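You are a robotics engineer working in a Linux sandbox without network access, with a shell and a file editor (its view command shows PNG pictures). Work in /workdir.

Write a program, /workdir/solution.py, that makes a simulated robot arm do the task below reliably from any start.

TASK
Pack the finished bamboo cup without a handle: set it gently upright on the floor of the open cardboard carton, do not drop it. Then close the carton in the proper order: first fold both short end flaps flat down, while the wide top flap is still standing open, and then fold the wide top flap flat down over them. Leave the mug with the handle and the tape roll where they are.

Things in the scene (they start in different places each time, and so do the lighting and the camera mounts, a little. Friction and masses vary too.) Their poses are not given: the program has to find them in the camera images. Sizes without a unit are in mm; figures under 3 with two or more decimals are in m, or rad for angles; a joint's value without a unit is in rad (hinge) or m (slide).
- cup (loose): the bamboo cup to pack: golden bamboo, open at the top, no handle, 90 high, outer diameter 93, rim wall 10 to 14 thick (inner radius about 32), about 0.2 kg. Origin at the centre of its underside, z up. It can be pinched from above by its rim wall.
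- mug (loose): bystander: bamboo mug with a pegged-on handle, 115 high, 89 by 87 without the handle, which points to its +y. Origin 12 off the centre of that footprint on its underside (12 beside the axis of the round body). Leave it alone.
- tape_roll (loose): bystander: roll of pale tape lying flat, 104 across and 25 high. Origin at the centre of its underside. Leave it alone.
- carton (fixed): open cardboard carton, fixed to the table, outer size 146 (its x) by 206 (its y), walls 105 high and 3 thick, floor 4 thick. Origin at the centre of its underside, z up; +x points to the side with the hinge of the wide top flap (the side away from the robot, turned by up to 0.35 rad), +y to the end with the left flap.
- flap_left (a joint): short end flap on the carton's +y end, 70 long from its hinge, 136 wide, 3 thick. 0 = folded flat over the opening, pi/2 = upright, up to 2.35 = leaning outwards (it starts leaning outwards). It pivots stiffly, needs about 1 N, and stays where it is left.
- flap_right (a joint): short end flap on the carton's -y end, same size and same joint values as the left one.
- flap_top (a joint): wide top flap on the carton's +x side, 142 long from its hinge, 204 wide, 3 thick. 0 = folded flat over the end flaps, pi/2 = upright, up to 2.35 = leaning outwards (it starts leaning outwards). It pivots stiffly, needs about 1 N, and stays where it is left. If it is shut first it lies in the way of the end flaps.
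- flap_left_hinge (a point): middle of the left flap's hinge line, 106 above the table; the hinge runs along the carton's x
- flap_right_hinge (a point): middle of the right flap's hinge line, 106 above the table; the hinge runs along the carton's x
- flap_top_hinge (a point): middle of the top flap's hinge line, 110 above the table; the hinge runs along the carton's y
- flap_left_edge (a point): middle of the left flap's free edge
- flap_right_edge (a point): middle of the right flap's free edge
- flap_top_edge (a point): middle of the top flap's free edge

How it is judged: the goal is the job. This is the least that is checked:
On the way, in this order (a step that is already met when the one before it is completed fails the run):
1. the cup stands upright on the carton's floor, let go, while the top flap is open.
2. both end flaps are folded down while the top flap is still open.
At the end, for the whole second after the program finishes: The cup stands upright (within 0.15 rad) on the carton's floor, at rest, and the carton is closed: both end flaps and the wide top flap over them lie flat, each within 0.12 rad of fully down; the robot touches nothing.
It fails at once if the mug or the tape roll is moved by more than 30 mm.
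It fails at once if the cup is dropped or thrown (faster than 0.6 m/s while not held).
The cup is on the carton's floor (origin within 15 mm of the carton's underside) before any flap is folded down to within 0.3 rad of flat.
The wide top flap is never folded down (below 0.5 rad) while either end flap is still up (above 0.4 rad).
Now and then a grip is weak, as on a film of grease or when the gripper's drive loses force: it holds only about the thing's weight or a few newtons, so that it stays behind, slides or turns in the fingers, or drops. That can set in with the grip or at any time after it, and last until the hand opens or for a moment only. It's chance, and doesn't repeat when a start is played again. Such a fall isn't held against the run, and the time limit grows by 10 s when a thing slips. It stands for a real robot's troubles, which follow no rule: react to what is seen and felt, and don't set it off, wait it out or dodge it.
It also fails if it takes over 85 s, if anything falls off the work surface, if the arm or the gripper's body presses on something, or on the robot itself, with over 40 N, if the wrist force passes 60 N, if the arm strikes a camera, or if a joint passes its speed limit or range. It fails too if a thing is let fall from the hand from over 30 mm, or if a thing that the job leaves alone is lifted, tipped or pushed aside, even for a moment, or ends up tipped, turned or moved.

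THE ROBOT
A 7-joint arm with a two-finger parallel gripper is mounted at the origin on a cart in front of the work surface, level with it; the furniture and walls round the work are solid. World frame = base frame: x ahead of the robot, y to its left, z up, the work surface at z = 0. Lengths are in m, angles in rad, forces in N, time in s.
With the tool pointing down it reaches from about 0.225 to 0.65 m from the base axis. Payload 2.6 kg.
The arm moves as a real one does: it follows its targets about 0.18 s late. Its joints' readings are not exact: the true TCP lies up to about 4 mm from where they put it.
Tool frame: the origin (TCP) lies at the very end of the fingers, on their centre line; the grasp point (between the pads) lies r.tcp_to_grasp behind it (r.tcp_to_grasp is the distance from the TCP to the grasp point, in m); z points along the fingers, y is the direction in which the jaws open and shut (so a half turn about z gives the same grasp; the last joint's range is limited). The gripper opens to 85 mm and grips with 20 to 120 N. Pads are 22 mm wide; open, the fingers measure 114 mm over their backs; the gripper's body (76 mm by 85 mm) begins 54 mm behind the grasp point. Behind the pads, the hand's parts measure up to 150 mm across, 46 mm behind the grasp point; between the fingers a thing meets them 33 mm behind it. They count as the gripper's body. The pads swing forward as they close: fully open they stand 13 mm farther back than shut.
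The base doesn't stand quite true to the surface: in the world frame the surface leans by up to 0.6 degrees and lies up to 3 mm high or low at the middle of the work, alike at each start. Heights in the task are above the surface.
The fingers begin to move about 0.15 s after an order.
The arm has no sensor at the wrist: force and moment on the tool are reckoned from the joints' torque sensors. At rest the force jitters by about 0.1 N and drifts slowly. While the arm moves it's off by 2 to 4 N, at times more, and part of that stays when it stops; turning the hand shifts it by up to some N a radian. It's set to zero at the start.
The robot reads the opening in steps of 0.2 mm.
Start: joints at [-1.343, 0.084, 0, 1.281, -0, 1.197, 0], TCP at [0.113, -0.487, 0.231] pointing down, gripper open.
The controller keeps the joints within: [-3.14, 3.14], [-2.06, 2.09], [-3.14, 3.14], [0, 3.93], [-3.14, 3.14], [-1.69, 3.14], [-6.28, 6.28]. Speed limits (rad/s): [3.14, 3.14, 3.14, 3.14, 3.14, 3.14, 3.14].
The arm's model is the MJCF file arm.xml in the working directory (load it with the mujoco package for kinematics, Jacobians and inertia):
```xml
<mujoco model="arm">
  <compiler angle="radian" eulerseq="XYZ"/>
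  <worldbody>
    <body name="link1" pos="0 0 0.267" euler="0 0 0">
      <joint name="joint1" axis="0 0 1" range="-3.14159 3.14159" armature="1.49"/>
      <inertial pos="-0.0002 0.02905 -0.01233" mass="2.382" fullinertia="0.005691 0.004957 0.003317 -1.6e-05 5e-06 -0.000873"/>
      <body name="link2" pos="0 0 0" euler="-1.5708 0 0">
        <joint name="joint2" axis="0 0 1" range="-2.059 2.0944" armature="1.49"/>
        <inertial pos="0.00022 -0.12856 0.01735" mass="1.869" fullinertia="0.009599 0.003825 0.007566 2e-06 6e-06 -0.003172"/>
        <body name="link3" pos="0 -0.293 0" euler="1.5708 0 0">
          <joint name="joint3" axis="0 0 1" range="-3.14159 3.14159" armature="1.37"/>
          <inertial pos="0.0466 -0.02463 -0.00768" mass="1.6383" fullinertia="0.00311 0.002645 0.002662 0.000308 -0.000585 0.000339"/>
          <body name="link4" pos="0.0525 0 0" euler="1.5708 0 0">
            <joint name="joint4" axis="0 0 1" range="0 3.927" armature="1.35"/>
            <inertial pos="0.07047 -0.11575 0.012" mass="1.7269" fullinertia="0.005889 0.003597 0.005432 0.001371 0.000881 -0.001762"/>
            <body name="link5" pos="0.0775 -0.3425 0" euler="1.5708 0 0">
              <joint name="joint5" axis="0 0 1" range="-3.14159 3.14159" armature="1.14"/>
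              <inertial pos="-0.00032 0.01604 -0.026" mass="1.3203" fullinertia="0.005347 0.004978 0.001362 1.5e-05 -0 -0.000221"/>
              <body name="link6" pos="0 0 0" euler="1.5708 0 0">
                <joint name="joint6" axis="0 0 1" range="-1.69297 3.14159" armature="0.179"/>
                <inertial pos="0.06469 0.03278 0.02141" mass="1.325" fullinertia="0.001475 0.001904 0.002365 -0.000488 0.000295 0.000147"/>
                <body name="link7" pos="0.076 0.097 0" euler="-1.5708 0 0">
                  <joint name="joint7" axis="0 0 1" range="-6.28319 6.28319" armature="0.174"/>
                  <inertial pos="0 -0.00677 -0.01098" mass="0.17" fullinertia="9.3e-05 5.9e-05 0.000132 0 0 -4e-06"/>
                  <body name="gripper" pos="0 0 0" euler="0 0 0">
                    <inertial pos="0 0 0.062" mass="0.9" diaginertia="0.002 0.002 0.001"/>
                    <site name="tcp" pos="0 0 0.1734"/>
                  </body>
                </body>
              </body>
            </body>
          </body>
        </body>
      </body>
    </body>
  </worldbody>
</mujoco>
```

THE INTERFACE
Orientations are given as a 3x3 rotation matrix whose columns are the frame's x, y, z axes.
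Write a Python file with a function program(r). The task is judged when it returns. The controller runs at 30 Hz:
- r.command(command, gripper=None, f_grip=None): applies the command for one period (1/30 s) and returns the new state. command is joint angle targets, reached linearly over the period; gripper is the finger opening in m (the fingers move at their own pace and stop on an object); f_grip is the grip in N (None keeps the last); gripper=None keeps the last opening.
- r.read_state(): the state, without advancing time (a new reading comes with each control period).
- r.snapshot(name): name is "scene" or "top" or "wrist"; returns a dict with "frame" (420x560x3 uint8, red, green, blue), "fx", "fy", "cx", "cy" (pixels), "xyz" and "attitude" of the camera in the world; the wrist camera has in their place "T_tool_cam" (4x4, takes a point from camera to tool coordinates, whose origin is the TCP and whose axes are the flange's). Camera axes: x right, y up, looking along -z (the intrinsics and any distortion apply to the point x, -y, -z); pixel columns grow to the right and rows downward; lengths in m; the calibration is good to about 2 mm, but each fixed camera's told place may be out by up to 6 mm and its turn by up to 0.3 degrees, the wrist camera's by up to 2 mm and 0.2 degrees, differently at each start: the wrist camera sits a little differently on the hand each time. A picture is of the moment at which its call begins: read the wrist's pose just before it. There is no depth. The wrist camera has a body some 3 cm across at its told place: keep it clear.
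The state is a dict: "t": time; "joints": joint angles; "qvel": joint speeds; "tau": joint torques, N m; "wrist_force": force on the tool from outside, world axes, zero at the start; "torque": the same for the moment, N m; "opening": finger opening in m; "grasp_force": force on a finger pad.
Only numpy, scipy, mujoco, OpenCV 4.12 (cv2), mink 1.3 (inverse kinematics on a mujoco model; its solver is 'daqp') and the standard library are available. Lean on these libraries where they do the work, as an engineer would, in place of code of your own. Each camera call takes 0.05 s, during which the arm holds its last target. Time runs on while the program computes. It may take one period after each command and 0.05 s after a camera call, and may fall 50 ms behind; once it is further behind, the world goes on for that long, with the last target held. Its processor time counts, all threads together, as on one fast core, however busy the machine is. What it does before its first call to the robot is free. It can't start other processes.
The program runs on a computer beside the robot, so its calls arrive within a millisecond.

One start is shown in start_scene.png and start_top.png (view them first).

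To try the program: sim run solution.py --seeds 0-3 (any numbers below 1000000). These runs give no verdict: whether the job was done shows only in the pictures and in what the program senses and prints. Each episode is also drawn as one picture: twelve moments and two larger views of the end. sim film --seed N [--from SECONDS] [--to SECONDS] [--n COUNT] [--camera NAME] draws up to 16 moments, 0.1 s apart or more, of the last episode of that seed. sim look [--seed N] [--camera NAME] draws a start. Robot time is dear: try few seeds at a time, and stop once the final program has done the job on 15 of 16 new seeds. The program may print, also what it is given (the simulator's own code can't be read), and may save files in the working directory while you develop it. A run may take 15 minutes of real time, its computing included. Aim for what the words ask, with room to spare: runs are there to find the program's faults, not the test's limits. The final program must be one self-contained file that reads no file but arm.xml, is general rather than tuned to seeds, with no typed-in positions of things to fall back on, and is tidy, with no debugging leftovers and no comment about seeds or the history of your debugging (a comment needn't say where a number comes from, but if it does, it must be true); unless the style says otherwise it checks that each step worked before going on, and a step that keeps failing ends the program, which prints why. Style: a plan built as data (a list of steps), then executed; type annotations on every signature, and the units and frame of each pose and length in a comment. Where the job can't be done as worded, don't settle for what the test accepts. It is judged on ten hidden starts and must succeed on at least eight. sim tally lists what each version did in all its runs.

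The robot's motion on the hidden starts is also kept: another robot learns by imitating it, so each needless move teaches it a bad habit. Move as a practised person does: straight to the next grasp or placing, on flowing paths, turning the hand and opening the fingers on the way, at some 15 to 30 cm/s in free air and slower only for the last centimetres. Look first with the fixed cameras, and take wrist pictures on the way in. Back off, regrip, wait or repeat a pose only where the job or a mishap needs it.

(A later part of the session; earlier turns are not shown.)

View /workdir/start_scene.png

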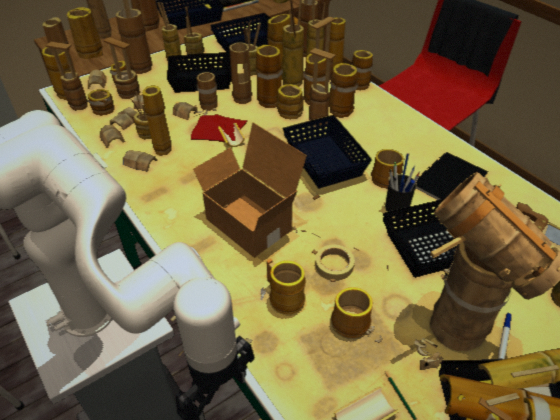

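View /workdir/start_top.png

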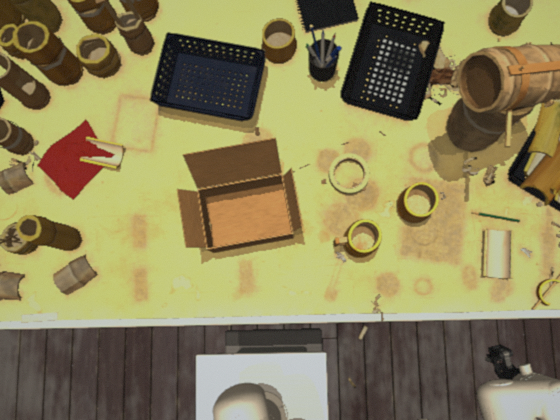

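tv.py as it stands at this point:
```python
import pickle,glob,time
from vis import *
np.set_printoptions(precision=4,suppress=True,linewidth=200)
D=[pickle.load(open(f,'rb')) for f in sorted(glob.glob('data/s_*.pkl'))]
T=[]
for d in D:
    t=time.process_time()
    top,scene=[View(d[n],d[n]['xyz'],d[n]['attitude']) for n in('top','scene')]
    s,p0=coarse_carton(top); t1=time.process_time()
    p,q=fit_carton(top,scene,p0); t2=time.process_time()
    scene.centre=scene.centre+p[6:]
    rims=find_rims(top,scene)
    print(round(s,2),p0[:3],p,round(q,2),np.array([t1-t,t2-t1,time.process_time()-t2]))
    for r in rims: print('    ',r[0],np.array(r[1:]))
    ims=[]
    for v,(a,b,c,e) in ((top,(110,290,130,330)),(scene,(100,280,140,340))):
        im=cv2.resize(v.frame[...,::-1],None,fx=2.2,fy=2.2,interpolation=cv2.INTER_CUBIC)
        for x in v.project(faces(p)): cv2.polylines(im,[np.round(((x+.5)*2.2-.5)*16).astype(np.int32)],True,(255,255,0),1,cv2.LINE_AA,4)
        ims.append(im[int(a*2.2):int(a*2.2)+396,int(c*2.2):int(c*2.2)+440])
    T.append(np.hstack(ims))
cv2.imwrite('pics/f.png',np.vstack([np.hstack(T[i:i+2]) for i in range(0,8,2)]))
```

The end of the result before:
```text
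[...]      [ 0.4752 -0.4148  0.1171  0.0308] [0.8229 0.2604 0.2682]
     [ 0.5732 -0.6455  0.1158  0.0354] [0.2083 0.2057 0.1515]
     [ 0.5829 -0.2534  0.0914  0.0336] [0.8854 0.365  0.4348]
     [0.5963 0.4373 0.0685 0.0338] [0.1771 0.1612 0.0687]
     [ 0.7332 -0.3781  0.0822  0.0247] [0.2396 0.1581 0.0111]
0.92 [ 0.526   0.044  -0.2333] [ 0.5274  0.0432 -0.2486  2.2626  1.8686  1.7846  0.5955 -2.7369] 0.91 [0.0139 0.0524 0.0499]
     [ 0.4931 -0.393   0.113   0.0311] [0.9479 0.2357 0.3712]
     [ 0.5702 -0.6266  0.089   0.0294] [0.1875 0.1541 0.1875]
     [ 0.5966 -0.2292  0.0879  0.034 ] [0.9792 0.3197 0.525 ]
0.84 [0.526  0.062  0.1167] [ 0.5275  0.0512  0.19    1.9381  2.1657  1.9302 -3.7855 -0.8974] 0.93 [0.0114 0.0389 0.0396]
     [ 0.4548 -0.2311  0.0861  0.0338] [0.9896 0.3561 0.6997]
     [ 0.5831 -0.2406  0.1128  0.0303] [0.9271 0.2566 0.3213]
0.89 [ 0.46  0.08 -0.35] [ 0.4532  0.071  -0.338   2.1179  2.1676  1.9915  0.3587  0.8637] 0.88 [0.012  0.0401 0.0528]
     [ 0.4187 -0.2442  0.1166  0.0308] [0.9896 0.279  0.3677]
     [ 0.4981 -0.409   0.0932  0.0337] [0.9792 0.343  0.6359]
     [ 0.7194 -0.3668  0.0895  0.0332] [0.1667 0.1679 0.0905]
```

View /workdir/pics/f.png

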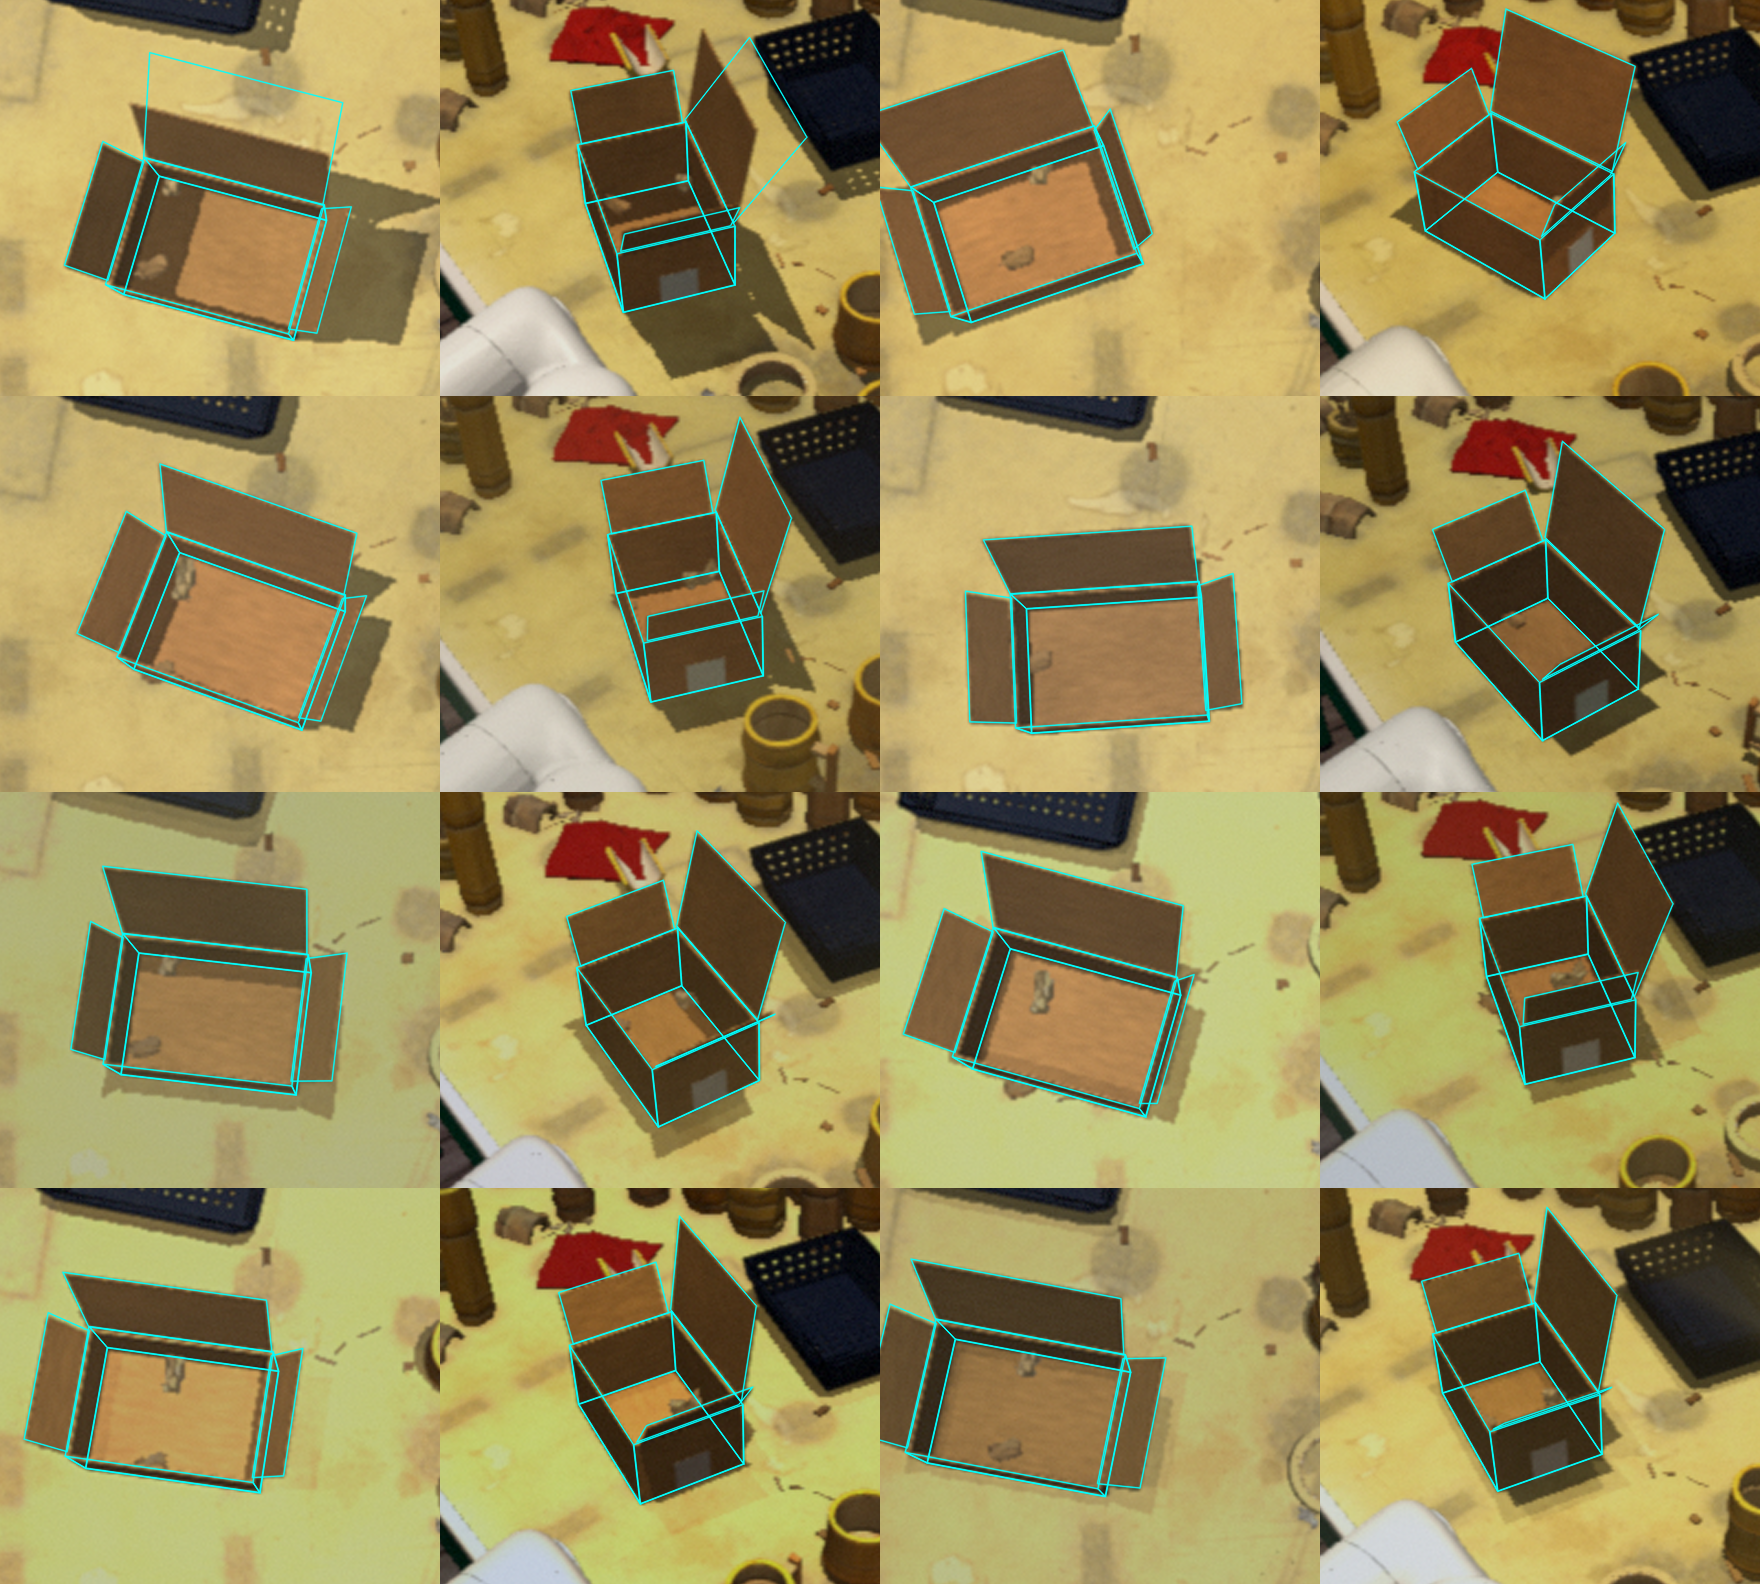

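```bash
cd /workdir; cat > solution.py <<'E'
"""Pack the handle-less bamboo cup in the carton and close the carton.

Units: m, rad, s, N; px are image pixels.  Frames:
  world   the arm's base: x ahead, y left, z up, work surface at z = 0
  carton  origin at the centre of its underside, +x towards the top flap's hinge, z up
  tool    origin at the TCP, z along the fingers, y along the jaws, +x towards the wrist camera
A hand pose is (x, y, z, yaw): the TCP in the world frame and the heading of the tool's x axis.
"""
from __future__ import annotations

from dataclasses import dataclass, field
from typing import Any, Callable, Sequence

import cv2
import mink
import mujoco
import numpy as np
from scipy.ndimage import map_coordinates
from scipy.optimize import brentq, least_squares
from scipy.spatial.transform import Rotation

cv2.setNumThreads(1)
Array = np.ndarray

# Things (m; heights above each thing's underside)
CUP_HEIGHT = 0.090
CUP_RADIUS = 0.0465
MOUTH_RADIUS = 0.0338          # inner edge of the cup's rim
WALL_RADIUS = 0.039            # middle of the cup's wall
MUG_HEIGHT = 0.115
MUG_REACH = 0.085              # from the mug's axis, handle included
CARTON_HALF = np.array([0.073, 0.103])
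WALL_HEIGHT = 0.105
FLOOR_HEIGHT = 0.004
CARD_THICKNESS = 0.003
WORK_AREA = ((0.15, 0.80), (-0.65, 0.65))  # world x and y ranges that are searched (m)

# Hand and arm
PERIOD = 1 / 30                # s
LAG_TICKS = 6                  # periods by which the arm trails its targets
HAND_HALF_SPAN = 0.075         # m, along the jaws
TIP_HALF_WIDTH = 0.011         # m, of the shut fingertips
SHOULDER_HEIGHT = 0.267        # m, world z of joint 2
WRIST_TO_TCP = (0.076, 0.2704)  # m, outwards and downwards from joint 6 with the tool upright
MAX_STRETCH = 0.620            # m, shoulder to wrist, short of a straight elbow
PINCH_OPENING = 0.038          # m
PINCH_DEPTH = 0.036            # m, TCP below the cup's rim
GRIP_FORCE = 60.0              # N

# Motion
FREE_SPEED = 0.28              # m/s
CARRY_SPEED = 0.22             # m/s
FOLD_SPEED = 0.16              # m/s
NEAR_SPEED = 0.10              # m/s
TOUCH_SPEED = 0.02             # m/s
ACCELERATION = 0.8             # m/s^2
TURN_LEVER = 0.16              # m of path that one rad of yaw counts for
CLEARANCE = 0.020              # m, kept when passing over or behind something
TOUCH_FORCE = 4.0              # N
ATTEMPTS = 3


class StepFailed(Exception):
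    """A step's check did not pass; the message says why."""


@dataclass(frozen=True)
class Flap:
    """A flap's geometry (m, carton frame)."""
    name: str
    outward: tuple[float, float]   # horizontal unit vector from the centre to the hinge
    hinge_out: float
    hinge_z: float
    length: float
    width: float
    push_radius: float             # from the hinge to where the fingertips push

    def point(self, angle: float, radius: float) -> Array:
        """Point (m, carton frame) on the centre line, `radius` (m) from the hinge, at `angle` (rad)."""
        out = self.hinge_out - radius * np.cos(angle)
        return np.array([out * self.outward[0], out * self.outward[1],
                         self.hinge_z + radius * np.sin(angle)])


RIGHT = Flap("right end flap", (0, -1), 0.1015, 0.106, 0.070, 0.136, 0.052)
LEFT = Flap("left end flap", (0, 1), 0.1015, 0.106, 0.070, 0.136, 0.052)
TOP = Flap("top flap", (1, 0), 0.0715, 0.110, 0.142, 0.204, 0.118)
FLAPS = (RIGHT, LEFT, TOP)


@dataclass
class Carton:
    xy: Array                      # m, world frame
    yaw: float                     # rad, about world z
    angles: dict[Flap, float]      # rad, 0 = shut

    def to_world(self, points: Array) -> Array:
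        """Carton-frame points (m) in the world frame."""
        return points @ turn(self.yaw).T + [*self.xy, 0.0]

    def to_local(self, points: Array) -> Array:
        """World-frame points (m) in the carton frame."""
        return (points - np.array([*self.xy, 0.0])) @ turn(self.yaw)

    def edge(self, flap: Flap) -> Array:
        """Middle of a flap's free edge (m, carton frame)."""
        return flap.point(self.angles[flap], flap.length)

    def faces(self) -> Array:
        """Corners (m, world frame) of the floor, the four walls and the three flaps: 8 x 4 x 3."""
        low = np.c_[CARTON_HALF * [[1, 1], [-1, 1], [-1, -1], [1, -1]], np.zeros(4)]
        high = low + [0, 0, WALL_HEIGHT]
        quads = [low] + [[low[i - 1], low[i], high[i], high[i - 1]] for i in range(4)]
        for flap in FLAPS:
            side = np.array([-flap.outward[1], flap.outward[0], 0]) * flap.width / 2
            hinge, edge = flap.point(0, 0), self.edge(flap)
            quads.append([hinge - side, hinge + side, edge + side, edge - side])
        return self.to_world(np.array(quads))


def turn(yaw: float) -> Array:
    """Rotation matrix for `yaw` (rad) about z."""
    c, s = np.cos(yaw), np.sin(yaw)
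    return np.array([[c, -s, 0], [s, c, 0], [0, 0, 1]])


def distance_to_segment(point: Array, a: Array, b: Array) -> float:
    """Horizontal distance (m) from a point to the segment a-b, all in one frame."""
    along, rel = (b - a)[:2], point[:2] - a[:2]
    return float(np.linalg.norm(rel - along * np.clip(rel @ along / (along @ along + 1e-12), 0, 1)))


# ------------------------------------------------------------------ vision

class View:
    """One picture, as two colour-ratio maps that shadows barely change, with its camera model."""

    def __init__(self, shot: dict[str, Any], origin: Array, attitude: Array) -> None:
        self.origin = np.asarray(origin, float)        # m, world frame
        self.attitude = np.asarray(attitude, float)    # camera axes in the world frame
        self.focal = np.array([shot["fx"], shot["fy"]])    # px
        self.centre = np.array([shot["cx"], shot["cy"]])   # px
        log = cv2.log(cv2.GaussianBlur(shot["frame"].astype(np.float32), (0, 0), 0.7) + 6)
        red = log[..., 0] - log[..., 1]
        self.brown = np.where(red > 0.8, 0, np.maximum(red, -0.1))   # cardboard, but not pure red
        self.gold = np.maximum(log[..., 1] - log[..., 2], 0)         # the outside of bamboo

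    def project(self, points: Array) -> Array:
        """World points (m) as pixels (column, row)."""
        cam = (points - self.origin) @ self.attitude
        return self.centre + self.focal * cam[..., :2] * [-1, 1] / cam[..., 2:]


def sample(image: Array, pixels: Array) -> Array:
    """Values of an image at an N x M x 2 array of pixels."""
    return cv2.remap(image, pixels.astype(np.float32), None, cv2.INTER_LINEAR,
                     borderMode=cv2.BORDER_REPLICATE)


def plane_grid(area: Sequence[Sequence[float]], step: float, z: float) -> Array:
    """World points (m) on a level grid at height z over the x and y ranges of `area`."""
    xs, ys = (np.arange(low, high, step) for low, high in area)
    return np.stack(np.broadcast_arrays(xs[:, None], ys[None, :], z), -1)


def paint(shape: tuple[int, ...], quads: Array) -> Array:
    """Mask of the union of quadrilaterals given in px."""
    mask = np.zeros(shape, np.uint8)
    for quad in quads:
        cv2.fillConvexPoly(mask, np.round(quad * 16).astype(np.int32), 1, shift=4)
    return mask


def find_edges(image: Array, pixels: Array, normals: Array, reach: float,
               contrast: float) -> tuple[Array, Array]:
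    """The steepest fall of the image within `reach` px along each normal, and whether it is real."""
    offsets = np.arange(-reach - 1, reach + 1.01, 0.5)
    profile = sample(image, pixels[:, None] + normals[:, None] * offsets[:, None])
    fall = profile[:, :-4] - profile[:, 4:]
    rows, best = np.arange(len(fall)), np.clip(fall.argmax(1), 1, fall.shape[1] - 2)
    before, peak, after = (fall[rows, best + k] for k in (-1, 0, 1))
    fine = np.clip(0.5 * (before - after) / np.minimum(before - 2 * peak + after, -1e-6), -1, 1)
    return pixels + normals * (offsets[best + 2] + 0.5 * fine)[:, None], peak > contrast


def border_points(quads: Array) -> Array:
    """Ten points along every side of every quadrilateral."""
    share = np.linspace(0.08, 0.92, 10)[:, None, None, None]
    return (quads * (1 - share) + np.roll(quads, -1, 1) * share).reshape(-1, quads.shape[-1])


def silhouette(view: View, carton: Carton) -> tuple[Array, Array, Array]:
    """The border points on the carton's outline: their indices, pixels and outward normals."""
    faces = carton.faces()
    quads, pixels = view.project(faces), view.project(border_points(faces))
    sides = (np.roll(quads, -1, 1) - quads).reshape(-1, 2)
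    normals = np.tile(sides[:, ::-1] * [1, -1] / np.linalg.norm(sides, axis=1)[:, None], (10, 1))
    mask = paint(view.brown.shape, quads)
    behind, ahead = (map_coordinates(mask, (pixels + k * normals).T[::-1], order=0).astype(int)
                     for k in (-2, 2))
    index = np.flatnonzero(behind != ahead)
    return index, pixels[index], normals[index] * (behind - ahead)[index, None]


def match_carton(top: View) -> Carton:
    """The carton's rough pose, by matching its plan outline against the top picture."""
    step, half = 0.006, 30         # m per cell, cells
    grid = plane_grid(WORK_AREA, step, WALL_HEIGHT)
    plan = sample(top.brown, top.project(grid))
    matches = []
    for yaw in np.linspace(-0.35, 0.35, 9):
        carton = Carton(np.zeros(2), yaw, dict.fromkeys(FLAPS, 2.05))
        template = paint((2 * half + 1,) * 2, carton.faces()[..., 1::-1] / step + half)
        _, score, _, (col, row) = cv2.minMaxLoc(
            cv2.matchTemplate(plan, template.astype(np.float32), cv2.TM_CCOEFF_NORMED))
        carton.xy = grid[row + half, col + half, :2]
        matches.append((score, carton))
    return max(matches, key=lambda match: match[0])[1]


def scan_flap(top: View, carton: Carton, flap: Flap) -> float:
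    """The angle (rad) of an open flap at which its free edge best lies on the cardboard's border."""
    angles = np.arange(1.6, 2.4, 0.02)
    out = np.array([*flap.outward, 0.0])
    along = np.outer(np.linspace(-0.4, 0.4, 15) * flap.width, [-out[1], out[0], 0])
    edges = np.array([flap.point(angle, flap.length) + along for angle in angles])
    inside, outside = (sample(top.brown, top.project(carton.to_world(edges + k * out)))
                       for k in (-0.004, 0.004))
    return float(angles[(inside - outside).mean(1).argmax()])


def find_carton(top: View, scene: View) -> Carton:
    """Fit the open carton's outline in both fixed views, and align the scene view with the top one."""
    def unpack(x: Array) -> Carton:
        return Carton(x[:2].copy(), x[2], dict(zip(FLAPS, x[3:6])))

    def misfit(x: Array, found: list[tuple]) -> Array:
        points = border_points(unpack(x).faces())
        return np.concatenate([((view.project(points[index]) + x[6:] * (view is scene) - edges)
                                * normals).sum(1) for view, index, edges, normals in found] + [x[6:] / 5])

    carton, shift = match_carton(top), np.zeros(2)     # shift: px, error of the scene camera's aim
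    for reach in (8, 6, 4, 2.5):
        if reach > 4:
            carton.angles = {flap: scan_flap(top, carton, flap) for flap in FLAPS}
        found, sought = [], 0
        for view in (top, scene):
            index, pixels, normals = silhouette(view, carton)
            edges, real = find_edges(view.brown, pixels + shift * (view is scene), normals, reach, 0.06)
            found.append((view, index[real], edges[real], normals[real]))
            sought += len(index)
        fit = least_squares(misfit, np.r_[carton.xy, carton.yaw, list(carton.angles.values()), shift],
                            args=(found,), loss="soft_l1", f_scale=0.5, max_nfev=6, ftol=1e-3,
                            x_scale=[0.002, 0.002, 0.02, 0.03, 0.03, 0.02, 1, 1])
        carton, shift = unpack(fit.x), fit.x[6:]
    if np.sum(np.abs(fit.fun) < 1.2) < 0.55 * sought:
        raise StepFailed("no open carton is seen")
    scene.centre = scene.centre + shift
    return carton


def circle(centre: Array, radius: float, slope: Sequence[float] = (0.0, 0.0)) -> Array:
    """48 world points (m) on a circle whose plane rises by `slope` (rad) along world x and y."""
    angles = np.linspace(0, 2 * np.pi, 48, endpoint=False)
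    flat = radius * np.c_[np.cos(angles), np.sin(angles), np.zeros(48)]
    return centre + Rotation.from_rotvec([slope[1], -slope[0], 0]).apply(flat)


def rim_map(view: View, grid: Array) -> Array:
    """For each point of a level grid, how much more golden a rim round it is than its mouth."""
    step = grid[1, 0, 0] - grid[0, 0, 0]
    half = int(CUP_RADIUS / step)
    radius = np.hypot(*np.mgrid[-half:half + 1, -half:half + 1]) * step - MOUTH_RADIUS
    rim, mouth = (radius > 0) & (radius < 0.008), (radius > -0.012) & (radius < -0.002)
    kernel = (rim / rim.sum() - mouth / mouth.sum()).astype(np.float32)
    return cv2.filter2D(sample(view.gold, view.project(grid)), -1, kernel)


def fit_mouth(views: Sequence[View], centre: Array, reaches: Sequence[float],
              radius_sigma: float) -> tuple[Array, float]:
    """Fit a level circle to the inner edge of a rim, searching `reaches` (px) from it in turn.

    Returns its centre (m, world frame) and the share of the circle that lies on the edge.
    radius_sigma (m) is how far the radius may differ from the cup's.
    """
    def misfit(x: Array, found: list[tuple]) -> Array:
        points = circle(x[:3], x[3])
        return np.concatenate([((view.project(points) - edges) * normals).sum(1)[real]
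                               for view, edges, normals, real in found]
                              + [[(x[3] - MOUTH_RADIUS) / radius_sigma]])

    x = np.r_[centre, MOUTH_RADIUS]
    for reach in reaches:
        found = []
        for view in views:
            pixels = view.project(circle(x[:3], x[3]))
            normals = view.project(circle(x[:3], x[3] - 0.001)) - pixels
            normals /= np.linalg.norm(normals, axis=1)[:, None]
            edges, real = find_edges(view.gold, pixels, normals, reach, 0.12)
            found.append((view, edges, normals, real))
        fit = least_squares(misfit, x, args=(found,), loss="soft_l1", f_scale=0.5,
                            x_scale=0.002, max_nfev=8, ftol=1e-3)
        x = fit.x
    return x[:3], float(np.sum(np.abs(fit.fun[:-1]) < 1.2)) / (48 * len(views))


def find_rims(top: View, scene: View) -> list[Array]:
    """Centres (m, world frame) of the bamboo rims within the arm's reach, seen in both fixed views."""
    grid = plane_grid(WORK_AREA, 0.003, (CUP_HEIGHT + MUG_HEIGHT) / 2)
    score = rim_map(top, grid)
    peaks = (score == cv2.dilate(score, np.ones((21, 21)))) & (score > 0.13)
    rims = []
    for point in grid[peaks & (np.hypot(grid[..., 0], grid[..., 1]) < 0.72)]:
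        ray = (point - top.origin) / (point - top.origin)[2]
        centres = point + np.outer(np.arange(-0.032, 0.034, 0.004), ray)
        rim, mouth = (sample(scene.gold, scene.project(centres[:, None] + circle(np.zeros(3), radius)))
                      for radius in (MOUTH_RADIUS + 0.004, MOUTH_RADIUS - 0.007))
        centre, share = fit_mouth([top, scene], centres[(rim - mouth).mean(1).argmax()], (3, 2), 0.01)
        if share > 0.55:
            rims.append(centre)
    return rims


def refine_rim(wrist: View, guess: Array) -> Array | None:
    """The centre (m, world frame) of the upright cup's rim near `guess`, from a wrist picture."""
    grid = plane_grid([(c - 0.075, c + 0.075) for c in guess[:2]], 0.002, guess[2])
    _, _, _, (col, row) = cv2.minMaxLoc(rim_map(wrist, grid)[22:-22, 22:-22])
    centre, share = fit_mouth([wrist], grid[row + 22, col + 22], (7, 3), 1e-5)
    print("refine", guess, centre, share)
    return centre if share > 0.45 and abs(centre[2] - guess[2]) < 0.012 else None


# ------------------------------------------------------------------ motion

@dataclass(frozen=True)
class Waypoint:
    xyz: Array                     # m, TCP in the world frame
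    speed: float                   # m/s, on the leg that leads here
    blend: float = 0.05            # m, how far before and after it the corner is rounded


def make_path(start: Array, waypoints: Sequence[Waypoint], yaw: float, turn_by: int = 0,
              end_speed: float = 0.0) -> Array:
    """Hand poses, one per period, on a rounded path from rest at the hand pose `start`.

    The hand turns on the way and has reached `yaw` (rad) at waypoint number `turn_by`.
    """
    corners = np.array([start[:3]] + [point.xyz for point in waypoints])
    legs = np.maximum(np.linalg.norm(np.diff(corners, axis=0), axis=1), 1e-6)
    blends = np.array([0.0] + [point.blend for point in waypoints[:-1]] + [0.0])
    room = np.minimum(1, legs / (blends[:-1] + blends[1:] + 1e-9))
    blends[1:-1] *= np.minimum(room[:-1], room[1:])
    ways = np.diff(corners, axis=0) / legs[:, None]
    share = np.linspace(0, 1, 40, endpoint=False)[:, None]
    points, limits = [], []
    for i, point in enumerate(waypoints):
        a, b = corners[i] + ways[i] * blends[i], corners[i + 1] - ways[i] * blends[i + 1]
        points.append(a + share * (b - a))
        limits.append(np.full(40, point.speed))
        if i + 1 < len(waypoints):
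            c = corners[i + 1] + ways[i + 1] * blends[i + 1]
            points.append((1 - share) ** 2 * b + 2 * share * (1 - share) * corners[i + 1] + share ** 2 * c)
            limits.append(np.linspace(point.speed, waypoints[i + 1].speed, 40))
    points, limits = np.vstack(points + [corners[-1]]), np.r_[np.concatenate(limits), waypoints[-1].speed]

    travel = np.r_[0, np.cumsum(np.linalg.norm(np.diff(points, axis=0), axis=1))]
    s = np.linspace(0, travel[-1], int(travel[-1] / 0.001) + 3)
    ds = s[1]
    xyz = np.column_stack([np.interp(s, travel, axis) for axis in points.T])
    turned = np.clip(s / travel[40 * (2 * turn_by + 1)], 0, 1)
    yaws = start[3] + (yaw - start[3]) * turned ** 2 * (3 - 2 * turned)
    bend = np.linalg.norm(np.gradient(np.gradient(xyz, ds, axis=0), ds, axis=0), axis=1)
    speed = np.minimum.reduce([np.interp(s, travel, limits), np.sqrt(ACCELERATION / (bend + 1e-6)),
                               FREE_SPEED / (TURN_LEVER * np.abs(np.gradient(yaws, ds)) + 1e-6)])
    speed[0], speed[-1] = 0.0, end_speed
    ramp = 2 * ACCELERATION * s
    squared = np.minimum.accumulate(speed ** 2 - ramp) + ramp
    speed = np.sqrt(np.maximum(np.minimum.accumulate((squared + ramp)[::-1])[::-1] - ramp, 0))
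    times = np.r_[0, np.cumsum(2 * ds / (speed[:-1] + speed[1:]))]
    ticks = np.linspace(0, times[-1], int(np.ceil(times[-1] / PERIOD)) + 1)[1:]
    return np.column_stack([np.interp(ticks, times, axis) for axis in (*xyz.T, yaws)])


def tool_attitude(pose: Array) -> Array:
    """Tool axes (world frame) at a hand pose: pointing down, or leaning out as far as the reach needs."""
    radius = np.hypot(pose[0], pose[1])

    def overstretch(lean: float) -> float:
        out, down = turn(-lean)[:2, :2] @ WRIST_TO_TCP
        return np.hypot(radius - out, pose[2] + down - SHOULDER_HEIGHT) - MAX_STRETCH

    lean = 0.0 if overstretch(0) <= 0 else 0.5 if overstretch(0.5) >= 0 else brentq(overstretch, 0, 0.5)
    leaning = Rotation.from_rotvec(lean * np.array([pose[1], -pose[0], 0]) / radius).as_matrix()
    return leaning @ turn(pose[3]) @ np.diag([1.0, -1.0, -1.0])


class Arm:
    """The robot, driven by hand poses."""

    def __init__(self, robot: Any) -> None:
        model = mujoco.MjModel.from_xml_path("arm.xml")
        self.commanded, self.measured = mink.Configuration(model), mink.Configuration(model)
        self.tcp_task = mink.FrameTask("tcp", "site", position_cost=1.0, orientation_cost=0.5)
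        self.elbow_task = mink.PostureTask(model, cost=[0, 0, 0.03, 0, 0, 0, 0])
        self.elbow_task.set_target(np.zeros(7))
        self.limits = [mink.ConfigurationLimit(model)]
        self.robot = robot
        self.state = robot.read_state()
        self.commanded.update(self.state["joints"])
        tool = self.tool()
        self.pose = np.r_[tool[:3, 3], np.arctan2(tool[1, 0], tool[0, 0])]     # last commanded hand pose

    def tool(self) -> Array:
        """The measured 4 x 4 transform (m) from the tool frame to the world frame."""
        self.measured.update(self.state["joints"])
        return self.measured.get_transform_frame_to_world("tcp", "site").as_matrix()

    def step(self, pose: Array, opening: float | None = None) -> None:
        """Command a hand pose, and a finger opening (m), for one period."""
        self.tcp_task.set_target(mink.SE3.from_rotation_and_translation(
            mink.SO3.from_matrix(tool_attitude(pose)), pose[:3]))
        for _ in range(2):
            self.commanded.integrate_inplace(mink.solve_ik(
                self.commanded, [self.tcp_task, self.elbow_task], PERIOD, "daqp", damping=1e-6,
                limits=self.limits), PERIOD)
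        self.pose = np.array(pose)
        self.state = self.robot.command(self.commanded.q, gripper=opening, f_grip=GRIP_FORCE)

    def follow(self, path: Array, opening: float | None = None,
               watch: Callable[[], None] | None = None) -> None:
        """Run through hand poses; `watch` is called each period and may raise."""
        for pose in path:
            self.step(pose, opening)
            if watch:
                watch()

    def hold(self, ticks: int, opening: float | None = None) -> None:
        self.follow(np.tile(self.pose, (ticks, 1)), opening)

    def touch_down(self, lowest: float, watch: Callable[[], None] | None = None) -> float | None:
        """Descend slowly until something bears the hand; the TCP's world z (m) there, if above `lowest`."""
        lifts = []
        while self.tool()[2, 3] > lowest and self.pose[2] > lowest - 0.01:
            self.follow([self.pose - [0, 0, TOUCH_SPEED * PERIOD, 0]], watch=watch)
            lifts.append(self.state["wrist_force"][2])
            if lifts[-1] - np.median(lifts) > TOUCH_FORCE:
                return float(self.tool()[2, 3])
        return None

    def fixed_view(self, name: str) -> View:
        shot = self.robot.snapshot(name)
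        return View(shot, shot["xyz"], shot["attitude"])

    def wrist_view(self) -> View:
        self.state = self.robot.read_state()
        tool = self.tool()
        shot = self.robot.snapshot("wrist")
        camera = tool @ np.asarray(shot["T_tool_cam"])
        return View(shot, camera[:3, 3], camera[:3, :3])


# ------------------------------------------------------------------ steps

@dataclass
class Job:
    """The arm and what is known of the scene."""
    arm: Arm
    carton: Carton = field(init=False)
    cup: Array = field(init=False)     # m, world frame: centre of the cup's rim
    mug: Array = field(init=False)     # m, world frame: centre of the mug's rim
    side: float = field(init=False)    # +1 or -1: the held cup's axis lies that way along tool y

    def packing_yaw(self) -> float:
        """Hand yaw (rad) over the carton: jaws along its length, camera away from the top flap."""
        return self.carton.yaw - np.pi


def jaw_axis(yaw: float) -> Array:
    """The upright tool's y axis in the world frame, at a hand yaw (rad)."""
    return np.array([np.sin(yaw), -np.cos(yaw), 0.0])


def survey(job: Job) -> None:
    """Find the carton, the cup and the mug with the fixed cameras."""
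    top, scene = job.arm.fixed_view("top"), job.arm.fixed_view("scene")
    job.carton = find_carton(top, scene)
    rims = find_rims(top, scene)
    if len(rims) < 2:
        raise StepFailed("the cup and the mug are not both seen")
    job.cup = min(rims, key=lambda rim: abs(rim[2] - CUP_HEIGHT))
    job.mug = min((rim for rim in rims if rim is not job.cup), key=lambda rim: abs(rim[2] - MUG_HEIGHT))
    if job.mug[2] - job.cup[2] < (MUG_HEIGHT - CUP_HEIGHT) / 2:
        raise StepFailed("the cup cannot be told from the mug")
    print(job.carton.xy, job.carton.yaw, list(job.carton.angles.values()), job.cup, job.mug)


def choose_pinch(job: Job) -> tuple[float, float]:
    """Hand yaw (rad) and side of a rim pinch that is clear of the mug and needs little turning."""
    def cost(choice: tuple[float, float]) -> float:
        yaw, side = choice
        tcp, span = job.cup - side * WALL_RADIUS * jaw_axis(yaw), HAND_HALF_SPAN * jaw_axis(yaw)
        crowding = MUG_REACH + CLEARANCE - distance_to_segment(job.mug, tcp - span, tcp + span)
        stretch = np.hypot(tcp[0], tcp[1]) - 0.63
        return 50 * max(crowding, 0) + 20 * max(stretch, 0) + abs(yaw - job.packing_yaw() - 0.3)

    yaws = job.packing_yaw() + np.arange(-0.3, 1.25, 0.1)
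    return min(((yaw, side) for yaw in yaws for side in (1.0, -1.0)), key=cost)


def pick_cup(job: Job) -> None:
    """Pinch the cup's wall from above, correcting the aim with a wrist picture on the way down."""
    arm = job.arm
    yaw, job.side = choose_pinch(job)
    rim = np.r_[job.cup[:2], CUP_HEIGHT]
    wall = rim - job.side * WALL_RADIUS * jaw_axis(yaw)
    path = make_path(arm.pose, [Waypoint(wall + [0, 0, 0.12], FREE_SPEED, 0.08),
                                Waypoint(wall + [0, 0, 0.01], 0.18, 0.02),
                                Waypoint(wall - [0, 0, PINCH_DEPTH], NEAR_SPEED)], yaw)
    look = np.flatnonzero(path[:, 2] > rim[2] + 0.075)[-1]
    arm.follow(path[:look], PINCH_OPENING)
    seen = refine_rim(arm.wrist_view(), rim)
    if seen is None:
        raise StepFailed("the wrist camera does not find the cup")
    error = np.r_[seen[:2] - rim[:2], 0, 0]
    job.carton.xy = job.carton.xy + error[:2]
    job.cup = seen
    share = np.minimum(np.arange(1, len(path) - look + 1) / 10, 1)[:, None]
    arm.follow(path[look:] + error * share ** 2 * (3 - 2 * share))
    arm.hold(2)
    arm.hold(20, 0.0)
    print("grip", arm.state["opening"], arm.state["grasp_force"])


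def pack_cup(job: Job) -> None:
    """Carry the cup over the right flap, stand it on the carton's floor and let go."""
    arm, carton = job.arm, job.carton
    hang = CUP_HEIGHT - PINCH_DEPTH            # m, from the TCP down to the cup's underside
    start = arm.pose[:3]
    edge = carton.edge(RIGHT)
    height = edge[2] + CLEARANCE + hang
    spot = np.array([0, -job.side * 0.015, height])
    origin = carton.to_local(start)
    gate_y = edge[1] - CUP_RADIUS - job.side * WALL_RADIUS
    gate_x = np.interp(gate_y, [origin[1], spot[1]], [origin[0], spot[0]])
    gate = np.array([min(gate_x, 0.015), gate_y, height])
    floor = np.r_[spot[:2], FLOOR_HEIGHT + hang]
    lift = np.r_[start[:2], MUG_HEIGHT + CLEARANCE + hang + 0.02]
    path = make_path(arm.pose, [Waypoint(lift, CARRY_SPEED, 0.05),
                                Waypoint(carton.to_world(gate), CARRY_SPEED, 0.04),
                                Waypoint(carton.to_world(spot), CARRY_SPEED, 0.06),
                                Waypoint(carton.to_world(floor + [0, 0, 0.012]), 0.18)],
                     job.packing_yaw(), 1, TOUCH_SPEED)
    arm.follow(path[:20]); arm.wrist_view(); arm.follow(path[20:-25]); arm.wrist_view(); arm.follow(path[-25:])
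    print("touch", arm.touch_down(floor[2] - 0.012), floor[2])
    arm.hold(12, PINCH_OPENING)
    path = make_path(arm.pose, [Waypoint(np.r_[arm.pose[:2], 0.2], FREE_SPEED)], job.packing_yaw())
    arm.follow(path)
    refine_rim(arm.wrist_view(), carton.to_world(floor + [0, job.side * WALL_RADIUS, PINCH_DEPTH]))


def fold(job: Job, flap: Flap) -> None:
    """Reach over a flap with shut fingers, sweep it inwards and press it until it lies on its stop."""
    arm, carton = job.arm, job.carton
    out, up = np.array([*flap.outward, 0.0]), np.array([0.0, 0.0, 1.0])
    edge, here = carton.edge(flap), carton.to_local(arm.pose[:3])
    gap = CLEARANCE + TIP_HALF_WIDTH
    flat_z = flap.hinge_z + CARD_THICKNESS / 2
    route = [(here + 0.02 * up, FREE_SPEED), (edge - gap * out + CLEARANCE * up, FREE_SPEED),
             (edge + gap * out + CLEARANCE * up, FREE_SPEED), (edge + gap * out - 0.022 * up, FOLD_SPEED)]
    arc = [flap.point(angle, flap.push_radius) + TIP_HALF_WIDTH * out for angle in np.linspace(np.pi / 2, 0.4, 4)]
    press = flap.point(0, flap.push_radius * 0.97) + TIP_HALF_WIDTH * out
    route += [(point, FOLD_SPEED) for point in arc] + [(np.r_[press[:2], flat_z + 0.010], NEAR_SPEED)]
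    arm.follow(make_path(arm.pose, [Waypoint(carton.to_world(point), speed) for point, speed in route],
                         job.packing_yaw(), end_speed=TOUCH_SPEED), 0.0)
    print(flap.name, arm.touch_down(flat_z - 0.010), flat_z)


def withdraw(job: Job) -> None:
    """Lift the hand clear of the carton."""
    arm = job.arm
    arm.follow(make_path(arm.pose, [Waypoint(arm.pose[:3] + [0, 0, 0.08], FREE_SPEED)], arm.pose[3]))
    arm.hold(LAG_TICKS)


def program(r: Any) -> None:
    job = Job(Arm(r))
    survey(job); pick_cup(job); pack_cup(job)
    for flap in FLAPS: fold(job, flap)
    withdraw(job)
E
cat > harness.txt <<'E'


import pickle as _pk, time as _tm
_program = program
class _Rec:
    def __init__(s, r): s.r=r; s.log=[]; s.pics=[]; s.tcp_to_grasp=r.tcp_to_grasp
    def command(s, q, gripper=None, f_grip=None):
        st=s.r.command(q, gripper=gripper, f_grip=f_grip); s.log.append((np.array(q),gripper,st)); return st
    def read_state(s): return s.r.read_state()
    def snapshot(s,n):
        st=s.r.read_state(); p=s.r.snapshot(n); s.pics.append((n,st,p)); return p
def program(r):
    np.set_printoptions(precision=4,suppress=True,legacy='1.25')
    rec=_Rec(r)
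    try: _program(rec)
    finally:
        t=r.read_state()['t']
        for n in ('scene','top','wrist'): rec.snapshot(n)
        f=f"data/r_{_tm.time_ns()}.pkl"; print(f, 't',t)
        _pk.dump((rec.log,rec.pics),open(f,'wb'))
E
cat > tv.py <<'E'
import pickle,glob,time
from solution import *
np.set_printoptions(precision=4,suppress=True,linewidth=200)
for f in sorted(glob.glob('data/s_*.pkl')):
    d=pickle.load(open(f,'rb'));t=time.process_time()
    top,scene=[View(d[n],d[n]['xyz'],d[n]['attitude']) for n in('top','scene')]
    c=find_carton(top,scene); r=find_rims(top,scene)
    print(np.r_[c.xy,c.yaw,list(c.angles.values())],r,round(time.process_time()-t,2))
E
OMP_NUM_THREADS=1 python tv.py; python -c "import matplotlib; print(matplotlib.__version__)"
```

```text
[ 0.4771  0.052  -0.2927  2.0263  2.1474  1.7602] [array([ 0.4912, -0.386 ,  0.1158]), array([ 0.5949, -0.2427,  0.0905])] 0.18
[0.4874 0.1228 0.3121 1.927  1.8937 1.9187] [array([ 0.4294, -0.2459,  0.0854]), array([ 0.4928, -0.3924,  0.1118])] 0.11
[ 0.5055  0.0464 -0.3422  1.9554  2.0954  1.8363] [array([ 0.4544, -0.2226,  0.1125]), array([ 0.6052, -0.2334,  0.087 ])] 0.1
[0.4581 0.0394 0.0543 2.1527 2.1341 1.787 ] [array([ 0.4972, -0.4007,  0.0916]), array([ 0.61  , -0.2803,  0.1167])] 0.15
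[ 0.4936  0.0542 -0.0919  2.2762  1.8916  1.8394] [array([ 0.4898, -0.3758,  0.1171]), array([ 0.6078, -0.2664,  0.091 ])] 0.1
[ 0.5198  0.0726 -0.2998  1.8988  2.2359  1.8942] [array([ 0.4386, -0.2526,  0.0863]), array([ 0.4897, -0.3973,  0.1135])] 0.11
[ 0.5152  0.1008 -0.1585  2.1325  2.0237  1.7198] [array([ 0.4107, -0.2531,  0.1122]), array([ 0.5807, -0.2303,  0.0887])] 0.08
[ 0.5022  0.1119 -0.2001  2.3261  2.0882  1.768 ] [array([ 0.4917, -0.4011,  0.0857]), array([ 0.6026, -0.2522,  0.1123])] 0.08
[0.4771 0.1174 0.1983 2.1077 2.1021 1.8827] [array([ 0.4752, -0.4148,  0.1172]), array([ 0.5829, -0.2534,  0.0914])] 0.08
[ 0.5273  0.0432 -0.2485  2.2622  1.8689  1.7846] [array([ 0.4931, -0.393 ,  0.113 ]), array([ 0.5966, -0.2292,  0.0879])] 0.08
[0.5275 0.0512 0.1898 1.9373 2.1653 1.9307] [array([ 0.4548, -0.2311,  0.0862]), array([ 0.5831, -0.2406,  0.1128])] 0.08
[ 0.4532  0.071  -0.3378  2.1184  2.1682  1.9912] [array([ 0.4187, -0.2442,  0.1168]), array([ 0.4981, -0.409 ,  0.0932])] 0.08
Traceback (most recent call last):
  File "<string>", line 1, in <module>
    import matplotlib; print(matplotlib.__version__)
    ^^^^^^^^^^^^^^^^^
ModuleNotFoundError: No module named 'matplotlib'
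```

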